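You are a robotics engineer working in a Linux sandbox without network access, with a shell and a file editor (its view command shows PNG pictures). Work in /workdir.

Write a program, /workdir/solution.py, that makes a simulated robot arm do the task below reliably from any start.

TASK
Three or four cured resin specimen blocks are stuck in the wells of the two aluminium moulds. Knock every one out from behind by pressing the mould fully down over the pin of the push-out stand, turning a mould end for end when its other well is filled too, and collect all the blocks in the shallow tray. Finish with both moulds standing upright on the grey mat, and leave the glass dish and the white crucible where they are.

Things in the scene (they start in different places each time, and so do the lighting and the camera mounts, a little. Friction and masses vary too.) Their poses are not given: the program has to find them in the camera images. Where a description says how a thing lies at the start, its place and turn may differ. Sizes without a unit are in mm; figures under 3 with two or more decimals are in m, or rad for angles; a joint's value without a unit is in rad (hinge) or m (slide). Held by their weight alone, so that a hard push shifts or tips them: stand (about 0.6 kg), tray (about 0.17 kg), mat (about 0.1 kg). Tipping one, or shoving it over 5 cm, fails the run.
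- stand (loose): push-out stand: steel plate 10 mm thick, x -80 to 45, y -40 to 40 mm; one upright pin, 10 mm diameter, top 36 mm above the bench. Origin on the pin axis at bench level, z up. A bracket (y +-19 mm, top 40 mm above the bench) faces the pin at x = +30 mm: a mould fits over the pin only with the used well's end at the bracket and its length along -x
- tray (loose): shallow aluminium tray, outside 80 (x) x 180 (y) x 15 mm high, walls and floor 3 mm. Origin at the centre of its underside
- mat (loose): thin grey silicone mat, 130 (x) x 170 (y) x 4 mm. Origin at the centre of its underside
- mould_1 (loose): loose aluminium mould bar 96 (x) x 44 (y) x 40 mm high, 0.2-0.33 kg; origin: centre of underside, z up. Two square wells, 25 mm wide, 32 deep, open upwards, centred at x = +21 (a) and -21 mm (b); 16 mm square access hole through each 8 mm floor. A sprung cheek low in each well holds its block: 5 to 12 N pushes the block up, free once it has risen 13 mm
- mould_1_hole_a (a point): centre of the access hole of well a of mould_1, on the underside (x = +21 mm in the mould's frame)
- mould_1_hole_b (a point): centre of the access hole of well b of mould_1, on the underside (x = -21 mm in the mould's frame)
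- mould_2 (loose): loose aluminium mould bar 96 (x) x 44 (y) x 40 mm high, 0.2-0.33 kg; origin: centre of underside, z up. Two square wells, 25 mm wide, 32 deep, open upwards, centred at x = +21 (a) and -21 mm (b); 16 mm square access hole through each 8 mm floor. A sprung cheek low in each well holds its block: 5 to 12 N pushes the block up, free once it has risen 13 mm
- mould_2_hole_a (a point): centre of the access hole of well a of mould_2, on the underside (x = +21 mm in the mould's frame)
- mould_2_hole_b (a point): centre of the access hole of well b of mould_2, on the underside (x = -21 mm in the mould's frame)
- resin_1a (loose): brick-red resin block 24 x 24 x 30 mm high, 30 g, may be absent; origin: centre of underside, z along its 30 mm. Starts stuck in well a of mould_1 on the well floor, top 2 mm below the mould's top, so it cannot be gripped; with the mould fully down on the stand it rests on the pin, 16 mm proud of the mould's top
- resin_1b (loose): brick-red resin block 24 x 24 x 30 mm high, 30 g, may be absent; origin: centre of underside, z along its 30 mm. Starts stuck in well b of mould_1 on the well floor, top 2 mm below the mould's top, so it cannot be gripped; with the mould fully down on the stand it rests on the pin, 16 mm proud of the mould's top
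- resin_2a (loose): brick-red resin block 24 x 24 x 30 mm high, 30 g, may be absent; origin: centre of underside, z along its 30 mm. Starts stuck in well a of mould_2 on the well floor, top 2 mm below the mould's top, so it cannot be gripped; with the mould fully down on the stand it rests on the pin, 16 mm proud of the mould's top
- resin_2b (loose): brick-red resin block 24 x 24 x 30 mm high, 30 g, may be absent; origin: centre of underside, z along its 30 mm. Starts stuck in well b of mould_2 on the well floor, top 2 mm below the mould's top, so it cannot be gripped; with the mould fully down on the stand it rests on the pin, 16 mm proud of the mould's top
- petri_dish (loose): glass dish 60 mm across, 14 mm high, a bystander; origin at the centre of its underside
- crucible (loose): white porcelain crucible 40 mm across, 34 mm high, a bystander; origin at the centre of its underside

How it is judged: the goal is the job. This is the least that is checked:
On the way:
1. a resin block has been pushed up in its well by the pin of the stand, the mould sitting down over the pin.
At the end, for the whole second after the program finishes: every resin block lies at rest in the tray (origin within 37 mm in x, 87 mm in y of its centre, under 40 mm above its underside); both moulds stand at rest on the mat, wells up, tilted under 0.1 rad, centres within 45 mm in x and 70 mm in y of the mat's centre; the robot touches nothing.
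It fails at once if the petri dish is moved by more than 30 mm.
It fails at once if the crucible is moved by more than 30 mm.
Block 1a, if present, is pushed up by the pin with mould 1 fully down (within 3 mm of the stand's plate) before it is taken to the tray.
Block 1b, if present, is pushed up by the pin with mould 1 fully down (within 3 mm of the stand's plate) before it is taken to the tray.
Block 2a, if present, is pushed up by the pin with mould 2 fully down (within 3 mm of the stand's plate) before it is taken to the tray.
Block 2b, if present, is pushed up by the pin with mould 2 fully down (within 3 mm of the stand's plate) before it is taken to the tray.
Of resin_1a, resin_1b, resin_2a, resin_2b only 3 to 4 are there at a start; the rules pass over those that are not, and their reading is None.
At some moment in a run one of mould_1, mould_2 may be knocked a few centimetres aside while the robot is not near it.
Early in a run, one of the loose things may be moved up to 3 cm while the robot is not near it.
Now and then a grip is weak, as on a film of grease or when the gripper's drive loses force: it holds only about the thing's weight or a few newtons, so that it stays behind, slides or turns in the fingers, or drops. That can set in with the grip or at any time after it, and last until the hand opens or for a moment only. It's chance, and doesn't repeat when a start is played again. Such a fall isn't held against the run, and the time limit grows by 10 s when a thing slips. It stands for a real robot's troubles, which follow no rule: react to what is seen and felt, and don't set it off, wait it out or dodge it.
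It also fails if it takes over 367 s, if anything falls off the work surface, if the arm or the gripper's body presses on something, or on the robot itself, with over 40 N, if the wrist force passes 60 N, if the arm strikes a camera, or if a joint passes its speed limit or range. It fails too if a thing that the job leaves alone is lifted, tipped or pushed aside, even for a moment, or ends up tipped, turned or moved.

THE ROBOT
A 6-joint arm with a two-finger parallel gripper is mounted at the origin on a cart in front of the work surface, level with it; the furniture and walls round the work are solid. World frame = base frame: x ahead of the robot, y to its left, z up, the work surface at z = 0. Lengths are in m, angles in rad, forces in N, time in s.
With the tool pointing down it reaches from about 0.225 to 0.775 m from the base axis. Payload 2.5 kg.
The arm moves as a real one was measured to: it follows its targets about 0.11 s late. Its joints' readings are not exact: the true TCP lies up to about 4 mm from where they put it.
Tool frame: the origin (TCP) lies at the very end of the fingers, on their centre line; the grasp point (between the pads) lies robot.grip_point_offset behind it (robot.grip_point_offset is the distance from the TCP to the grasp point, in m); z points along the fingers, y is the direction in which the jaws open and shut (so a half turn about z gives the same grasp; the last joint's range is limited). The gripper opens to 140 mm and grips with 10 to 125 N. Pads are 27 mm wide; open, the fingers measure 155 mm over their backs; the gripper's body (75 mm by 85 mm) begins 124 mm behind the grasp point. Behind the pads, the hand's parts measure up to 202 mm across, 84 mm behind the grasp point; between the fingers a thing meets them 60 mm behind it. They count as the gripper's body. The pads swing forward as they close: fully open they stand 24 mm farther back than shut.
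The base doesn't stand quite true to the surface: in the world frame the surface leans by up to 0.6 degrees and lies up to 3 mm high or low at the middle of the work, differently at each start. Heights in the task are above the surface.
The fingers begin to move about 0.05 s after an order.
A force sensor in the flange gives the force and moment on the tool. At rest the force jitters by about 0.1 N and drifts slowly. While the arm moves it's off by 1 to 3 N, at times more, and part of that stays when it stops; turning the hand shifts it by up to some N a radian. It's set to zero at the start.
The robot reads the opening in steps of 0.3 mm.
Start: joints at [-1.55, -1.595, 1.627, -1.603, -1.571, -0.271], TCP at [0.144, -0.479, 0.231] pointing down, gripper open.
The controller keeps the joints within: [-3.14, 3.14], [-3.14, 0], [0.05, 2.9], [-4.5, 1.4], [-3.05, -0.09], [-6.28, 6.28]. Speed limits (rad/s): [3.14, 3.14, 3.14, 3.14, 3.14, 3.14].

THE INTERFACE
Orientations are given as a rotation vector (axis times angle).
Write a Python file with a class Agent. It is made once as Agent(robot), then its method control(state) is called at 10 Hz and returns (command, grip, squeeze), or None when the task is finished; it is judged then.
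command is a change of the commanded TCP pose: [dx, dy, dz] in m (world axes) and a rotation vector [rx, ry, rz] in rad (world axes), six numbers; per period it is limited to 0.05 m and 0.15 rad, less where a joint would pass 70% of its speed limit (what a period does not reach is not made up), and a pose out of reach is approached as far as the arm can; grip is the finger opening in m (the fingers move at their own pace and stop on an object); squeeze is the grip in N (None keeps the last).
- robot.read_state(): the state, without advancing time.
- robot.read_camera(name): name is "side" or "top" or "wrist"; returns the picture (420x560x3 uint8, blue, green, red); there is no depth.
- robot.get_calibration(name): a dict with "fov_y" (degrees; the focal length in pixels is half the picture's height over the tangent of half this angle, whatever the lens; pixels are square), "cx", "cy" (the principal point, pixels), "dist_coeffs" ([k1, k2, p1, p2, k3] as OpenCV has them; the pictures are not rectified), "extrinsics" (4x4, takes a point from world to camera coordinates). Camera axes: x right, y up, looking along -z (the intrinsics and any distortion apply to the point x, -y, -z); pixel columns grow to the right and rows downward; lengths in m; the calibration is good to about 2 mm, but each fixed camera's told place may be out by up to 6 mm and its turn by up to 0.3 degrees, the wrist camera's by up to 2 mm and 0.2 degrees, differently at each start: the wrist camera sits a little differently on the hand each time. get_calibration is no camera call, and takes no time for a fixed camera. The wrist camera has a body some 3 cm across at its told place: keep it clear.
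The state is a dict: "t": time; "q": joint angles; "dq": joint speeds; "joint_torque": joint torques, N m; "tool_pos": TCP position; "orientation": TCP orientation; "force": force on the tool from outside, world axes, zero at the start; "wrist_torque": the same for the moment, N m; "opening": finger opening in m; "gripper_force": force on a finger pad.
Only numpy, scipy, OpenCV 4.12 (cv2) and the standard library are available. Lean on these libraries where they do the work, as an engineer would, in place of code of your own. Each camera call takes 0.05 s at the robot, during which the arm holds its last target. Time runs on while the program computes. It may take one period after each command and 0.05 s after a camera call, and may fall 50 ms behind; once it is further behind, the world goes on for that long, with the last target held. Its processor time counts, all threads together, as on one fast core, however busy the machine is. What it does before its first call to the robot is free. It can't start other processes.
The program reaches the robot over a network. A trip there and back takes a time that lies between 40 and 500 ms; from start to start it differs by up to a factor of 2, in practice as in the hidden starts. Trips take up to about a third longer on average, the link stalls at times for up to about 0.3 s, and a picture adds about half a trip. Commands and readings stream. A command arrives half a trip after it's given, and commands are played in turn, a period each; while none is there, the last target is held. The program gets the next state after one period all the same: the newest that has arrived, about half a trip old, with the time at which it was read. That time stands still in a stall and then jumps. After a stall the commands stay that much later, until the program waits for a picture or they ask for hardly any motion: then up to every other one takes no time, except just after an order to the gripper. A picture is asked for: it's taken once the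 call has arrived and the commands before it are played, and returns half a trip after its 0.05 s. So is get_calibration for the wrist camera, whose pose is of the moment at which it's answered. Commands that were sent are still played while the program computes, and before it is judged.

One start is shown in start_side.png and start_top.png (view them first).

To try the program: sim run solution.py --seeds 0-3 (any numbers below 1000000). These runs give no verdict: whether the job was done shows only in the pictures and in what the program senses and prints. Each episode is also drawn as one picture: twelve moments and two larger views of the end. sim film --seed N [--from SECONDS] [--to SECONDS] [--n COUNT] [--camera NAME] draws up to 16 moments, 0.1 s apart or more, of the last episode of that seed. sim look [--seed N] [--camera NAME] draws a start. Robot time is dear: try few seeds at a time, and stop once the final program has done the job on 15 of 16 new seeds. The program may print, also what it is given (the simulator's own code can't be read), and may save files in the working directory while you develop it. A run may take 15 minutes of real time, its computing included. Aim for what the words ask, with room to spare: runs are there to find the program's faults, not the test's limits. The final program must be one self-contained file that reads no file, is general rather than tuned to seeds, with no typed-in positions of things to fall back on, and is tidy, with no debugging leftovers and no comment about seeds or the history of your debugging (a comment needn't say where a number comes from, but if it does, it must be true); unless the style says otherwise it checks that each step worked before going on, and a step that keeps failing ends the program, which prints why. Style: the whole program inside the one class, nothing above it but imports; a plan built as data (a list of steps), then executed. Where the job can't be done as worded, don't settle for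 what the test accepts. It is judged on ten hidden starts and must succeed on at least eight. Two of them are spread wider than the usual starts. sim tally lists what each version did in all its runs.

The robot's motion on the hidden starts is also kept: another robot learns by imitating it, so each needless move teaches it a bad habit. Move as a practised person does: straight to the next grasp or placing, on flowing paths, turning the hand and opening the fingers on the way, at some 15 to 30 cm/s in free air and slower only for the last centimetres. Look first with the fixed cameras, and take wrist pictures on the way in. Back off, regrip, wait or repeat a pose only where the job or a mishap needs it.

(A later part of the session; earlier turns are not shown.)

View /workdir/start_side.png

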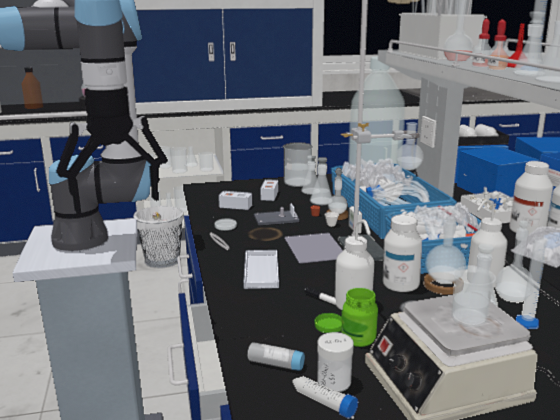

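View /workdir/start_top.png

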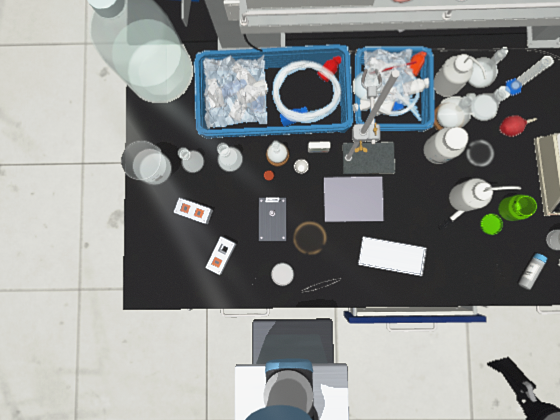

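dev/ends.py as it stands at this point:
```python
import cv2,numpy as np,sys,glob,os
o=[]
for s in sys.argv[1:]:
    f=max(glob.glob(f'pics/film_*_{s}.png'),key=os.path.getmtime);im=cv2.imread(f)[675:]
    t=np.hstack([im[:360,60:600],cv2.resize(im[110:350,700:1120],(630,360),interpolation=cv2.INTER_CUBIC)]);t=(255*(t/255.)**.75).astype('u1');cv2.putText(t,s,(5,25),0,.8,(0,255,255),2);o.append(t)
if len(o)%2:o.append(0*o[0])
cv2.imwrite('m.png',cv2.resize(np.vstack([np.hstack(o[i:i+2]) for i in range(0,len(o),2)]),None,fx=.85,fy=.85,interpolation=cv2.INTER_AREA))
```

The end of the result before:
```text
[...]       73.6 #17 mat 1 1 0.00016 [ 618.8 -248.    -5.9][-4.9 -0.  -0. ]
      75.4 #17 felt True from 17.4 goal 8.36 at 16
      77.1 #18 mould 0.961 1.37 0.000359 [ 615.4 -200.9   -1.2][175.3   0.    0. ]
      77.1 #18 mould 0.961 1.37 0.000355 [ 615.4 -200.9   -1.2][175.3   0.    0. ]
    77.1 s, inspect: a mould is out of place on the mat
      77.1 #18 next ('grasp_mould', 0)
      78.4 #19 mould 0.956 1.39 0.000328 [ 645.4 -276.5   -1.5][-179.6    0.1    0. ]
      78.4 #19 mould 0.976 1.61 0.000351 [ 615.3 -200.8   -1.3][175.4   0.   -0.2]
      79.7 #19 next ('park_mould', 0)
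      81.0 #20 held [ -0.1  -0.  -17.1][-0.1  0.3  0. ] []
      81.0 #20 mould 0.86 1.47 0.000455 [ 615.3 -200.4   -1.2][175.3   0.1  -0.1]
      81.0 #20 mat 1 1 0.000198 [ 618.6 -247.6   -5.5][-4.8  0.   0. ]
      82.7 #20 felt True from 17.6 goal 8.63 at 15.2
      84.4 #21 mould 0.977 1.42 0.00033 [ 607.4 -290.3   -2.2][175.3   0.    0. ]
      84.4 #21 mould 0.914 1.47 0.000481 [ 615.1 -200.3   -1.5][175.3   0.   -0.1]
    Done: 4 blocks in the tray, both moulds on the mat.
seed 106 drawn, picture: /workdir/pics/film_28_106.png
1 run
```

```bash
cd /workdir && sim run solution.py --seeds 110-113 2>&1 | tail -60; python3 dev/ends.py 106 110 111 112 113
```

View /workdir/m.png

```text
seed 110: ran (93.51 s, 3.07 s of it while the program computed)
  peaks (forces smoothed over 0.04 s; joint_speed as a share of its limit): {'wrist_N': 44.24, 'joint_speed': 0.49}
  printed:
    Done: 4 blocks in the tray, both moulds on the mat.
seed 111: ran (82.1 s, 1.41 s of it while the program computed)
  peaks (forces smoothed over 0.04 s; joint_speed as a share of its limit): {'wrist_N': 46.04, 'joint_speed': 0.53}
  printed:
    65.2 s, store_block: the block slipped out of the fingers
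    Done: 4 blocks in the tray, both moulds on the mat.
seed 112: ran (89.6 s, 3.17 s of it while the program computed)
  peaks (forces smoothed over 0.04 s; joint_speed as a share of its limit): {'wrist_N': 33.0, 'joint_speed': 0.46}
  printed:
    79.3 s, inspect: a mould is out of place on the mat
    Done: 4 blocks in the tray, both moulds on the mat.
seed 113: ran (75.75 s, 3.05 s of it while the program computed)
  peaks (forces smoothed over 0.04 s; joint_speed as a share of its limit): {'wrist_N': 28.91, 'joint_speed': 0.51}
  printed:
    Done: 4 blocks in the tray, both moulds on the mat.
seed 110 drawn, picture: /workdir/pics/film_32_110.png
seed 111 drawn, picture: /workdir/pics/film_32_111.png
seed 112 drawn, picture: /workdir/pics/film_32_112.png
seed 113 drawn, picture: /workdir/pics/film_32_113.png
4 run
```

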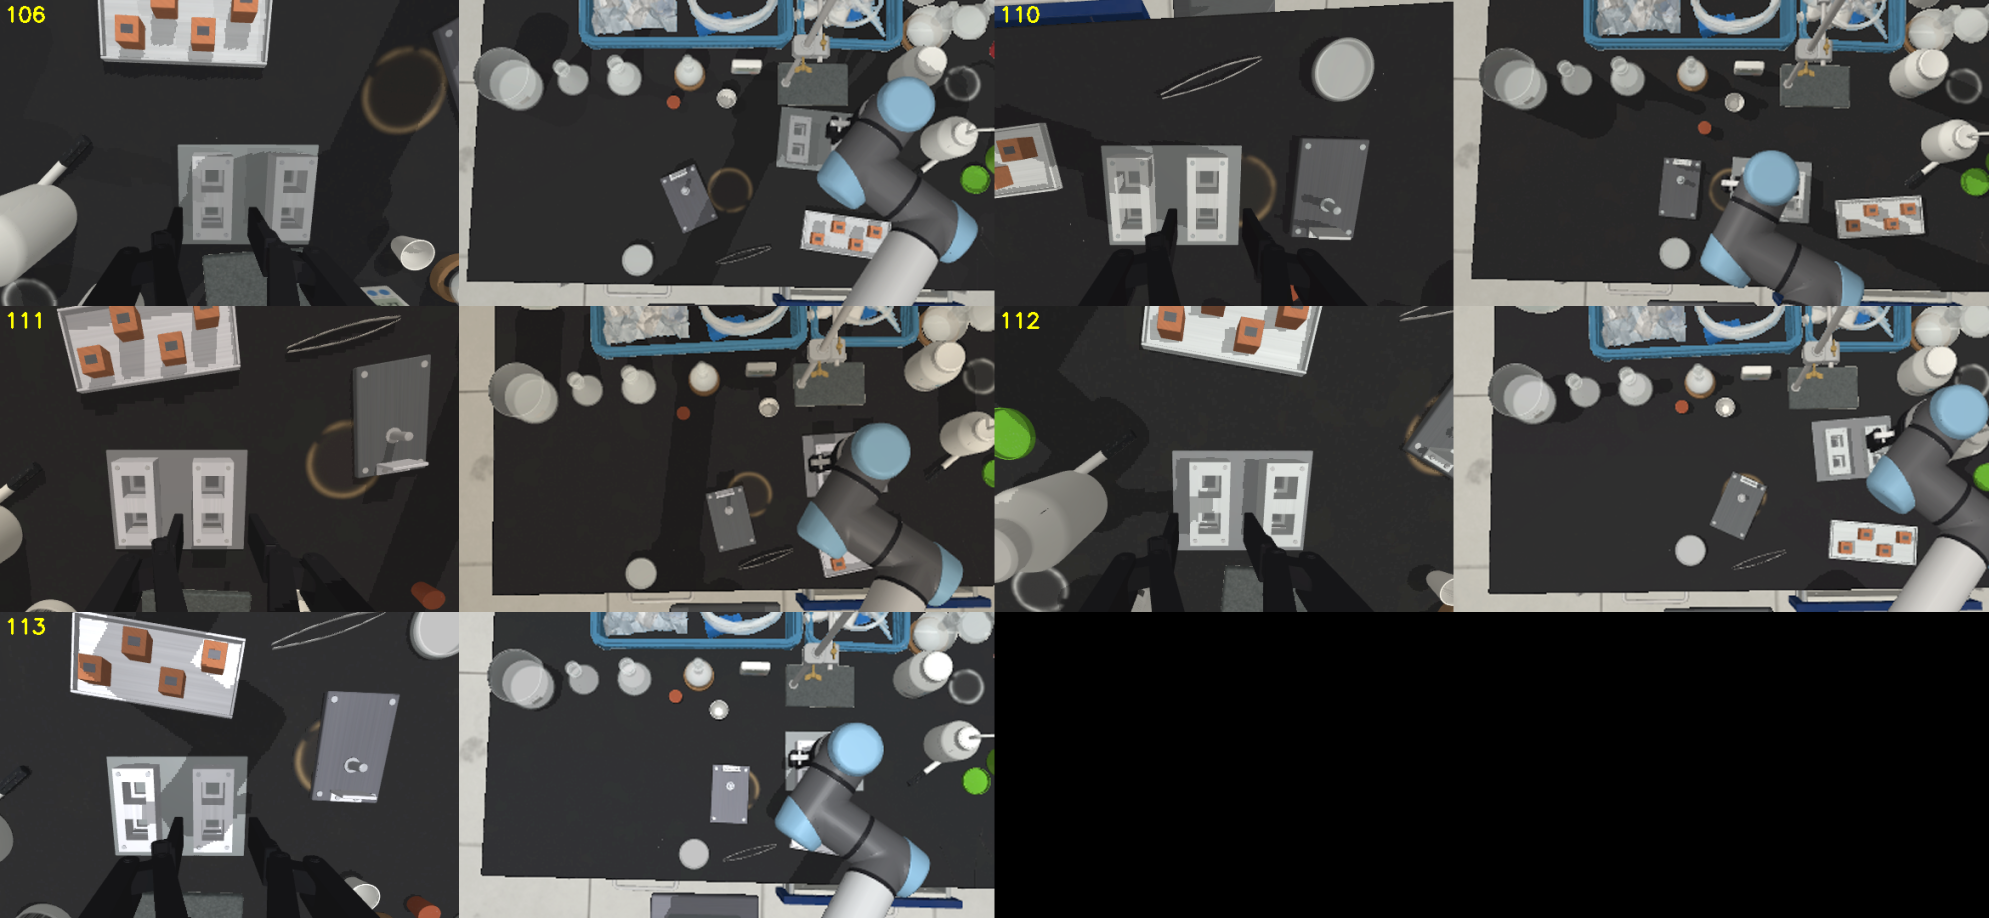

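```bash
cd /workdir && sim run dev/run.py --seeds 110 2>&1 | tail -70
```

```text
seed 110: ran (94.22 s, 3.7 s of it while the program computed)
  peaks (forces smoothed over 0.04 s; joint_speed as a share of its limit): {'wrist_N': 31.51, 'joint_speed': 0.49}
  printed:
    tag 52969
      0.2 #1 next ('grasp_mould', 0)
      5.2 #2 mould 1 1.52 0.000334 [646.1 101.6  -0.4][-57.6   0.1  -0. ]
      6.8 #2 next ('press_mould', 0)
      8.8 #3 held [ -0.5   0.  -18.5][0.  0.4 0. ] [1, -1]
      8.8 #3 stand 0.99 1.1 0.000226 [526.6  48.8  -3.8][-3.5  0.   0. ]
      11.6 #3 felt True from 29.6 goal 17.6 at 25.7
      15.9 #4 tray 1 1 0.000183 [ 460.6 -373.6   -2.6][ 5. -0. -0.]
      17.4 #4 next ('grasp_mould', 0)
      20.5 #5 mould 0.854 1.25 0.000359 [506.9  50.3   8.2][-3.8  0.   0. ]
      21.8 #5 next ('press_mould', 0)
      25.5 #6 held [ -0.3   0.1 -17.6][0.2 0.4 0. ] [-1]
      25.5 #6 stand 0.99 1.09 0.000219 [530.8  47.8  -3.5][-4.  0. -0.]
      27.5 #6 felt True from 24.9 goal 18.9 at 25
      31.9 #7 tray 1 1 0.000167 [ 462.1 -373.4   -3.3][ 4.8 -0.   0. ]
      33.3 #7 next ('grasp_mould', 0)
      36.2 #8 mould 0.993 1.4 0.000366 [510.5  50.2   7.5][175.8   0.   -0. ]
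      37.6 #8 next ('park_mould', 0)
      39.8 #9 held [ -0.6  -0.1 -17.7][ 0.1  0.4 -0. ] []
      39.8 #9 mat 1 1 0.000189 [ 514.  -143.    -3.1][-2.6 -0.  -0. ]
      42.0 #9 felt True from 20.5 goal 11.5 at 17.8
      45.2 #10 mould 1 1.51 0.000386 [428.9 266.3  -1.4][37.8 -0.1  0. ]
      46.7 #10 next ('press_mould', 1)
      49.8 #11 held [  0.3   0.1 -22.6][-180.     0.1   -0. ] [1, -1]
      49.8 #11 stand 0.952 1.06 0.000221 [526.6  48.6  -3.7][-3.4  0.   0. ]
      49.8 #11 mould 0.74 1.26 0.000744 [ 509.5 -144.7    0.1][177.1   0.    0.1]
      51.8 #11 felt True from 30.1 goal 24.1 at 31.4
      55.8 #12 tray 1 1 0.000172 [ 460.9 -373.1   -3.7][ 5. -0.  0.]
      57.2 #12 next ('grasp_mould', 0)
      60.7 #13 mould 0.978 1.18 0.00037 [ 510.5 -143.9    1.2][177.2   0.    0. ]
      62.4 #13 next ('park_mould', 0)
      63.9 #14 held [ -0.3  -0.1 -19.3][ 0.1  0.5 -0. ] []
      63.9 #14 mat 1 1 0.000182 [ 513.9 -143.1   -3.1][-2.5 -0.   0. ]
      65.6 #14 felt True from 22.2 goal 13.2 at 20.3
      68.0 #15 mould 0.854 1.19 0.000371 [507.8  49.4   8.8][176.2   0.1  -0. ]
      69.7 #15 next ('press_mould', 1)
      73.4 #16 held [ -0.4  -0.  -18.4][ 0.1  0.5 -0. ] [1]
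      73.4 #16 stand 1 1.11 0.000199 [526.9  48.7  -3.8][-3.7  0.   0. ]
      73.4 #16 mould 0.809 1.12 0.00122 [ 501.7 -187.4   -1.3][177.1  -0.    0.1]
      76.1 #16 felt True from 27.3 goal 21.3 at 25.6
      80.3 #17 tray 0.977 0.977 0.000163 [ 460.9 -372.8   -3.9][ 4.8 -0.   0. ]
      81.6 #17 next ('grasp_mould', 1)
      85.1 #18 mould 0.826 1.18 0.000351 [508.2  49.8   7.9][-3.6 -0.1  0. ]
      85.1 #18 mould 0.863 1.31 0.00082 [ 506.3 -187.4    0.1][177.5   0.    0. ]
      87.0 #18 next ('park_mould', 1)
      88.8 #19 held [ -1.1  -0.1 -17.6][-180.    -0.3    0. ] []
      88.8 #19 mould 0.575 1.12 0.000429 [ 504.9 -186.9    0.7][177.    0.1   0. ]
      88.8 #19 mat 1 1 0.000171 [ 513.8 -143.3   -3.5][-2.6  0.   0. ]
      91.0 #19 felt True from 20.1 goal 11.1 at 18.4
      92.8 #20 mould 0.92 1.35 0.000457 [ 504.5 -186.6    0.4][177.    0.1   0. ]
      92.8 #20 mould 0.922 1.32 0.000369 [ 507.4 -100.6    2.4][-2.6 -0.1  0. ]
    Done: 4 blocks in the tray, both moulds on the mat.
seed 110 drawn, picture: /workdir/pics/film_33_110.png
1 run
```

```bash
cd /workdir && cat > dev/peaks.py <<'EOF'
import numpy as np,glob,os,time
np.set_printoptions(precision=1,suppress=True,linewidth=200)
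for f in sorted(glob.glob('dev/r*/trace.npy'),key=os.path.getmtime)[-9:]:
    t=np.load(f);F=np.linalg.norm(t[:,12:15],axis=1)
    print(f,time.ctime(os.path.getmtime(f)),'dur %.0f'%t[-1,0])
    i=0
    while i<len(F):
        if F[i]>16:
            j=i
            while j<len(F) and F[j]>16:j+=1
            k=i+F[i:j].argmax();print('   t %.1f F'%t[k,0],t[k,12:15],'z %.1f tgt %.1f open %.1f gf %.1f sq %.0f'%(t[k,3]*1e3,t[max(k-4,0):k+1,6].min()*1e3,t[k,10]*1e3,t[k,11],t[k,15]));i=j
        i+=1
EOF
python3 dev/peaks.py; sim film --seed 111 --from 62 --to 72 --n 16 --camera wrist
```

```text
dev/r35499/trace.npy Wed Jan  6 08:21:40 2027 dur 84
   t 11.7 F [-6.3  1.8 25.9] z 22.3 tgt 20.3 open 43.4 gf 19.1 sq 16
   t 29.6 F [-4.8 -2.1 22.7] z 20.8 tgt 19.1 open 43.4 gf 18.9 sq 16
   t 42.9 F [-4.2  0.6 17.4] z 12.6 tgt 10.9 open 43.4 gf 18.3 sq 16
   t 52.8 F [-6.5  1.1 26.1] z 22.3 tgt 20.4 open 43.4 gf 19.1 sq 16
   t 71.0 F [-5.3 -1.7 22.4] z 20.7 tgt 19.0 open 43.4 gf 18.9 sq 16
   t 82.8 F [-5.   0.4 22.2] z 17.9 tgt 16.0 open 43.1 gf 22.4 sq 16
dev/r68177/trace.npy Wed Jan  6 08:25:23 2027 dur 83
   t 26.9 F [-3.  -2.7 26.4] z 22.2 tgt 20.6 open 43.4 gf 19.3 sq 16
dev/r42338/trace.npy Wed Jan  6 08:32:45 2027 dur 193
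   t 28.3 F [-3.8  7.1 23.7] z 23.5 tgt 21.6 open 43.4 gf 19.3 sq 13
   t 56.3 F [ 0.8 23.5  3.2] z 19.2 tgt 19.2 open 95.9 gf 3.7 sq 18
   t 110.0 F [-1.4 -6.4 16.9] z 15.7 tgt 14.3 open 95.3 gf 21.5 sq 18
   t 121.6 F [-10.1   2.9  27. ] z 23.7 tgt 21.8 open 43.4 gf 16.6 sq 13
   t 140.9 F [-9.4  5.9 19.6] z 13.1 tgt 11.3 open 43.4 gf 15.3 sq 13
   t 161.4 F [-5.2  7.5 26.4] z 23.6 tgt 21.8 open 43.4 gf 15.3 sq 13
   t 179.6 F [-10.1   2.9  26. ] z 24.7 tgt 22.9 open 43.4 gf 16.6 sq 13
   t 192.4 F [-10.    4.3  16.5] z 17.6 tgt 15.9 open 43.4 gf 15.3 sq 13
dev/r38849/trace.npy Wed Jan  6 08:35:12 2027 dur 81
   t 12.4 F [-6.5 -1.2 28.7] z 24.3 tgt 22.6 open 43.4 gf 17.2 sq 13
   t 28.2 F [-4.   1.1 26.2] z 24.8 tgt 23.3 open 43.4 gf 16.1 sq 13
   t 41.0 F [-3.7  4.4 20.9] z 15.3 tgt 13.5 open 43.4 gf 16.0 sq 13
   t 52.3 F [-6.9 -1.5 29. ] z 24.3 tgt 22.7 open 43.4 gf 17.1 sq 13
   t 67.9 F [-4.5  0.4 26.7] z 24.9 tgt 23.4 open 43.4 gf 16.3 sq 13
   t 80.1 F [-3.1  4.7 21.8] z 16.8 tgt 14.9 open 43.4 gf 16.1 sq 13
dev/r26344/trace.npy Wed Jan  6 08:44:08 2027 dur 10
   t 10.3 F [-4.7  1.7 24. ] z 28.3 tgt 26.3 open 43.1 gf 21.6 sq 13
dev/r82660/trace.npy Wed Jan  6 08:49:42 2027 dur 84
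   t 11.6 F [-8.4 -2.7 31.7] z 24.0 tgt 22.2 open 43.4 gf 17.2 sq 13
   t 26.3 F [-4.1 -2.3 28. ] z 23.3 tgt 21.6 open 43.4 gf 16.5 sq 13
   t 39.2 F [-2.1 -0.3 19.6] z 16.0 tgt 14.1 open 43.4 gf 15.4 sq 13
   t 48.4 F [-4.7 -1.5 31.3] z 23.8 tgt 22.1 open 43.4 gf 16.7 sq 13
   t 62.6 F [-8.9 -2.9 28.4] z 23.3 tgt 21.7 open 43.4 gf 16.6 sq 13
   t 75.6 F [-2.7  0.1 21.3] z 15.9 tgt 13.9 open 43.4 gf 15.6 sq 13
   t 82.9 F [-3.1  0.5 21.8] z 15.1 tgt 13.1 open 43.4 gf 15.9 sq 13
dev/r52969/trace.npy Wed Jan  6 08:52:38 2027 dur 92
   t 11.9 F [-6.5  4.8 30.3] z 25.6 tgt 23.7 open 43.4 gf 16.5 sq 13
   t 27.6 F [-12.3   1.7  26.8] z 24.8 tgt 23.1 open 43.4 gf 16.4 sq 13
   t 37.5 F [ -7.3 -14.    3.4] z 24.6 tgt 24.5 open 43.7 gf 2.3 sq 13
   t 42.2 F [-12.5   4.6  27.3] z 17.6 tgt 15.9 open 43.4 gf 16.5 sq 13
   t 52.1 F [-6.9  4.5 30. ] z 31.3 tgt 29.3 open 43.1 gf 18.4 sq 13
   t 65.9 F [-10.9   3.2  19.4] z 20.1 tgt 18.6 open 43.4 gf 16.2 sq 13
   t 76.5 F [-6.2  4.6 30. ] z 25.4 tgt 25.1 open 43.4 gf 16.4 sq 13
   t 91.3 F [-11.9   2.7  24.5] z 18.3 tgt 16.4 open 43.4 gf 15.7 sq 13
picture: /workdir/pics/part_2_111.png
```

View /workdir/pics/part_2_111.png

View /workdir/pics/film_32_110.png

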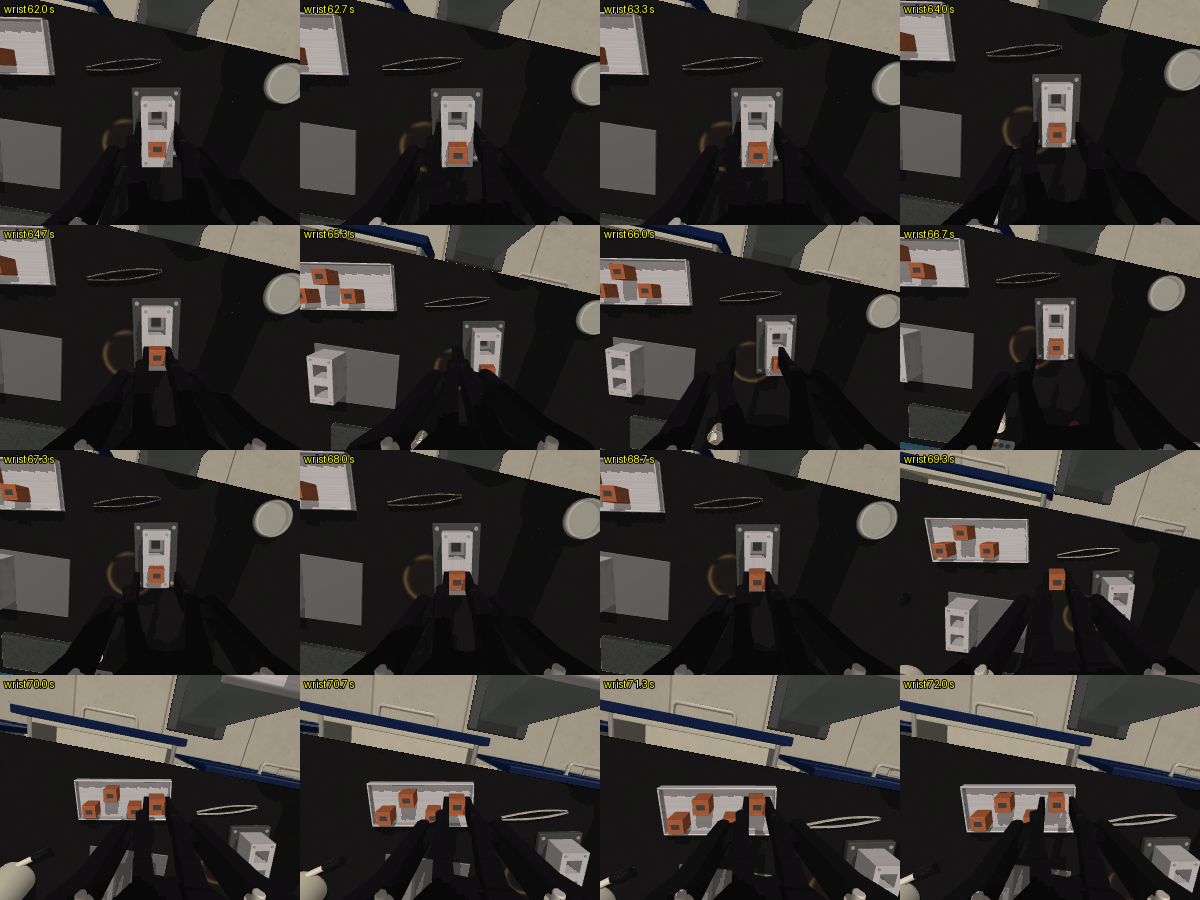

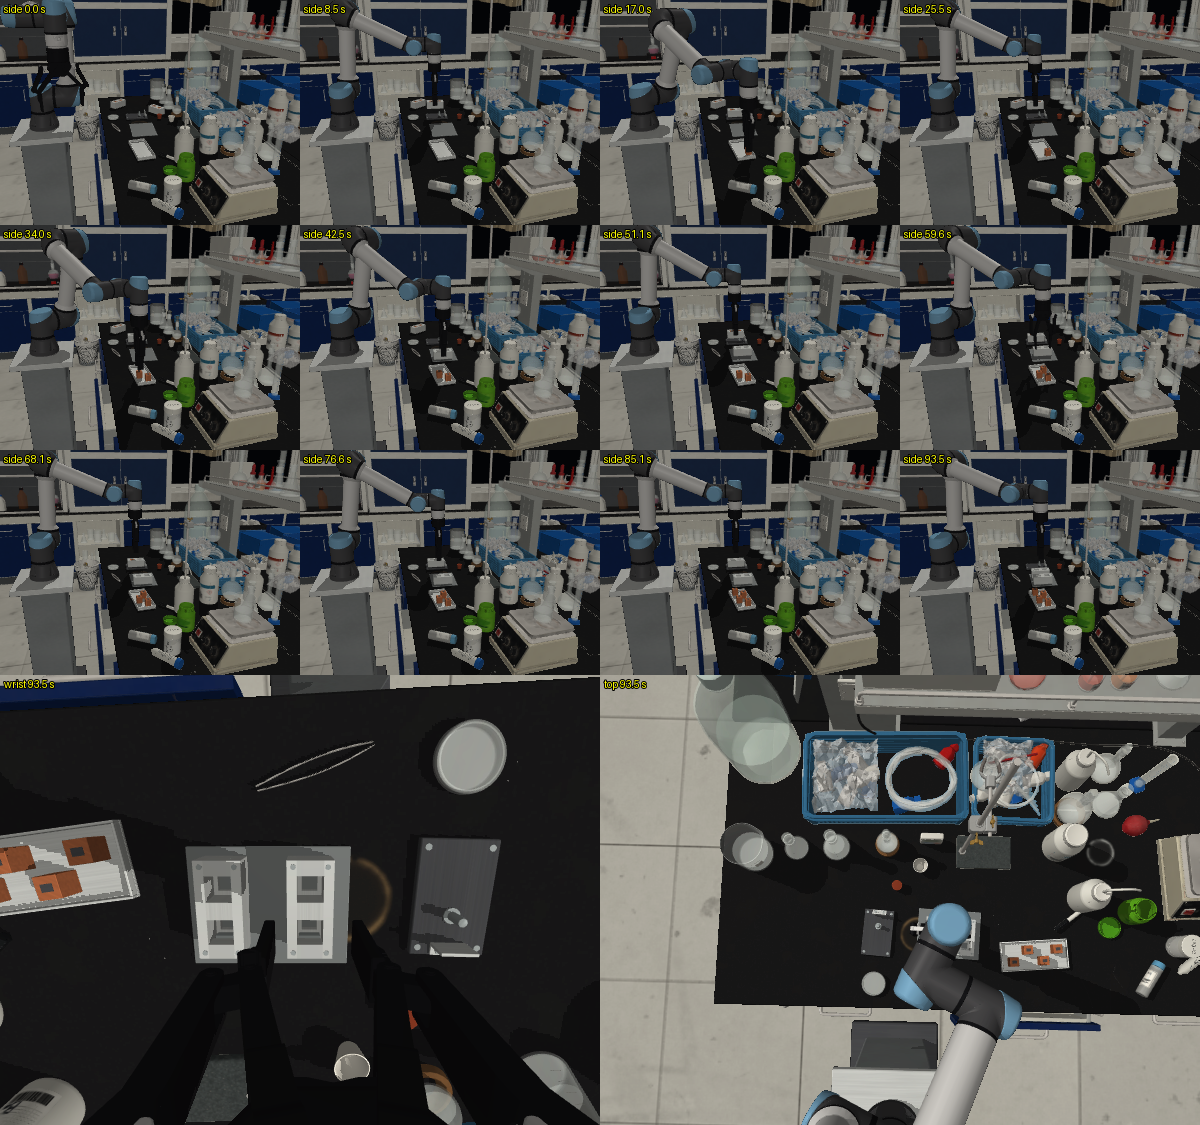

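```bash
cd /workdir && sim run dev/run.py --seeds 111 2>&1 | grep -E "seed|peaks|felt|held|Done|s, "; python3 dev/peaks.py | tail -9
```

```text
seed 111: ran (78.55 s, 1.42 s of it while the program computed)
  peaks (forces smoothed over 0.04 s; joint_speed as a share of its limit): {'wrist_N': 35.67, 'joint_speed': 0.53}
      8.3 #3 held [ -0.2  -0.4 -17.3][0.1 0.4 0. ] [1, -1]
      10.8 #3 felt True from 30.1 goal 18.1 at 26.5
      23.6 #6 held [ -0.3  -0.3 -17.3][0.1 0.4 0. ] [-1]
      25.6 #6 felt True from 26.5 goal 20.5 at 26.4
      36.8 #9 held [  0.   -0.2 -17.6][ 0.  -0.1  0. ] []
      38.4 #9 felt True from 22.6 goal 13.6 at 20.9
      47.0 #11 held [ -0.8  -0.4 -18. ][-179.9   -0.2   -0. ] [1, -1]
      49.0 #11 felt True from 27 goal 21 at 26.8
      61.0 #14 held [ -1.   -0.3 -18.6][-179.9   -0.4   -0. ] [1]
      63.0 #14 felt True from 27.4 goal 21.4 at 27.6
      73.8 #17 held [ -0.3  -0.3 -18.6][-180.     0.3   -0. ] []
      75.3 #17 felt True from 23.3 goal 14.3 at 21.7
    Done: 4 blocks in the tray, both moulds on the mat.
seed 111 drawn, picture: /workdir/pics/film_34_111.png
   t 65.9 F [-10.9   3.2  19.4] z 20.1 tgt 18.6 open 43.4 gf 16.2 sq 13
   t 76.5 F [-6.2  4.6 30. ] z 25.4 tgt 25.1 open 43.4 gf 16.4 sq 13
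   t 91.3 F [-11.9   2.7  24.5] z 18.3 tgt 16.4 open 43.4 gf 15.7 sq 13
dev/r26983/trace.npy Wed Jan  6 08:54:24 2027 dur 77
   t 11.1 F [-7.4  2.8 28.9] z 26.3 tgt 24.5 open 43.4 gf 16.4 sq 13
   t 25.8 F [-8.5 -0.  32.8] z 26.1 tgt 24.4 open 43.4 gf 16.8 sq 13
   t 38.6 F [-6.4  0.7 16. ] z 20.8 tgt 19.1 open 43.4 gf 15.1 sq 13
   t 49.2 F [-9.2  3.6 32.8] z 26.6 tgt 24.9 open 43.4 gf 16.5 sq 13
   t 63.2 F [-9.5 -0.1 35.2] z 27.4 tgt 25.6 open 43.4 gf 16.9 sq 13
```

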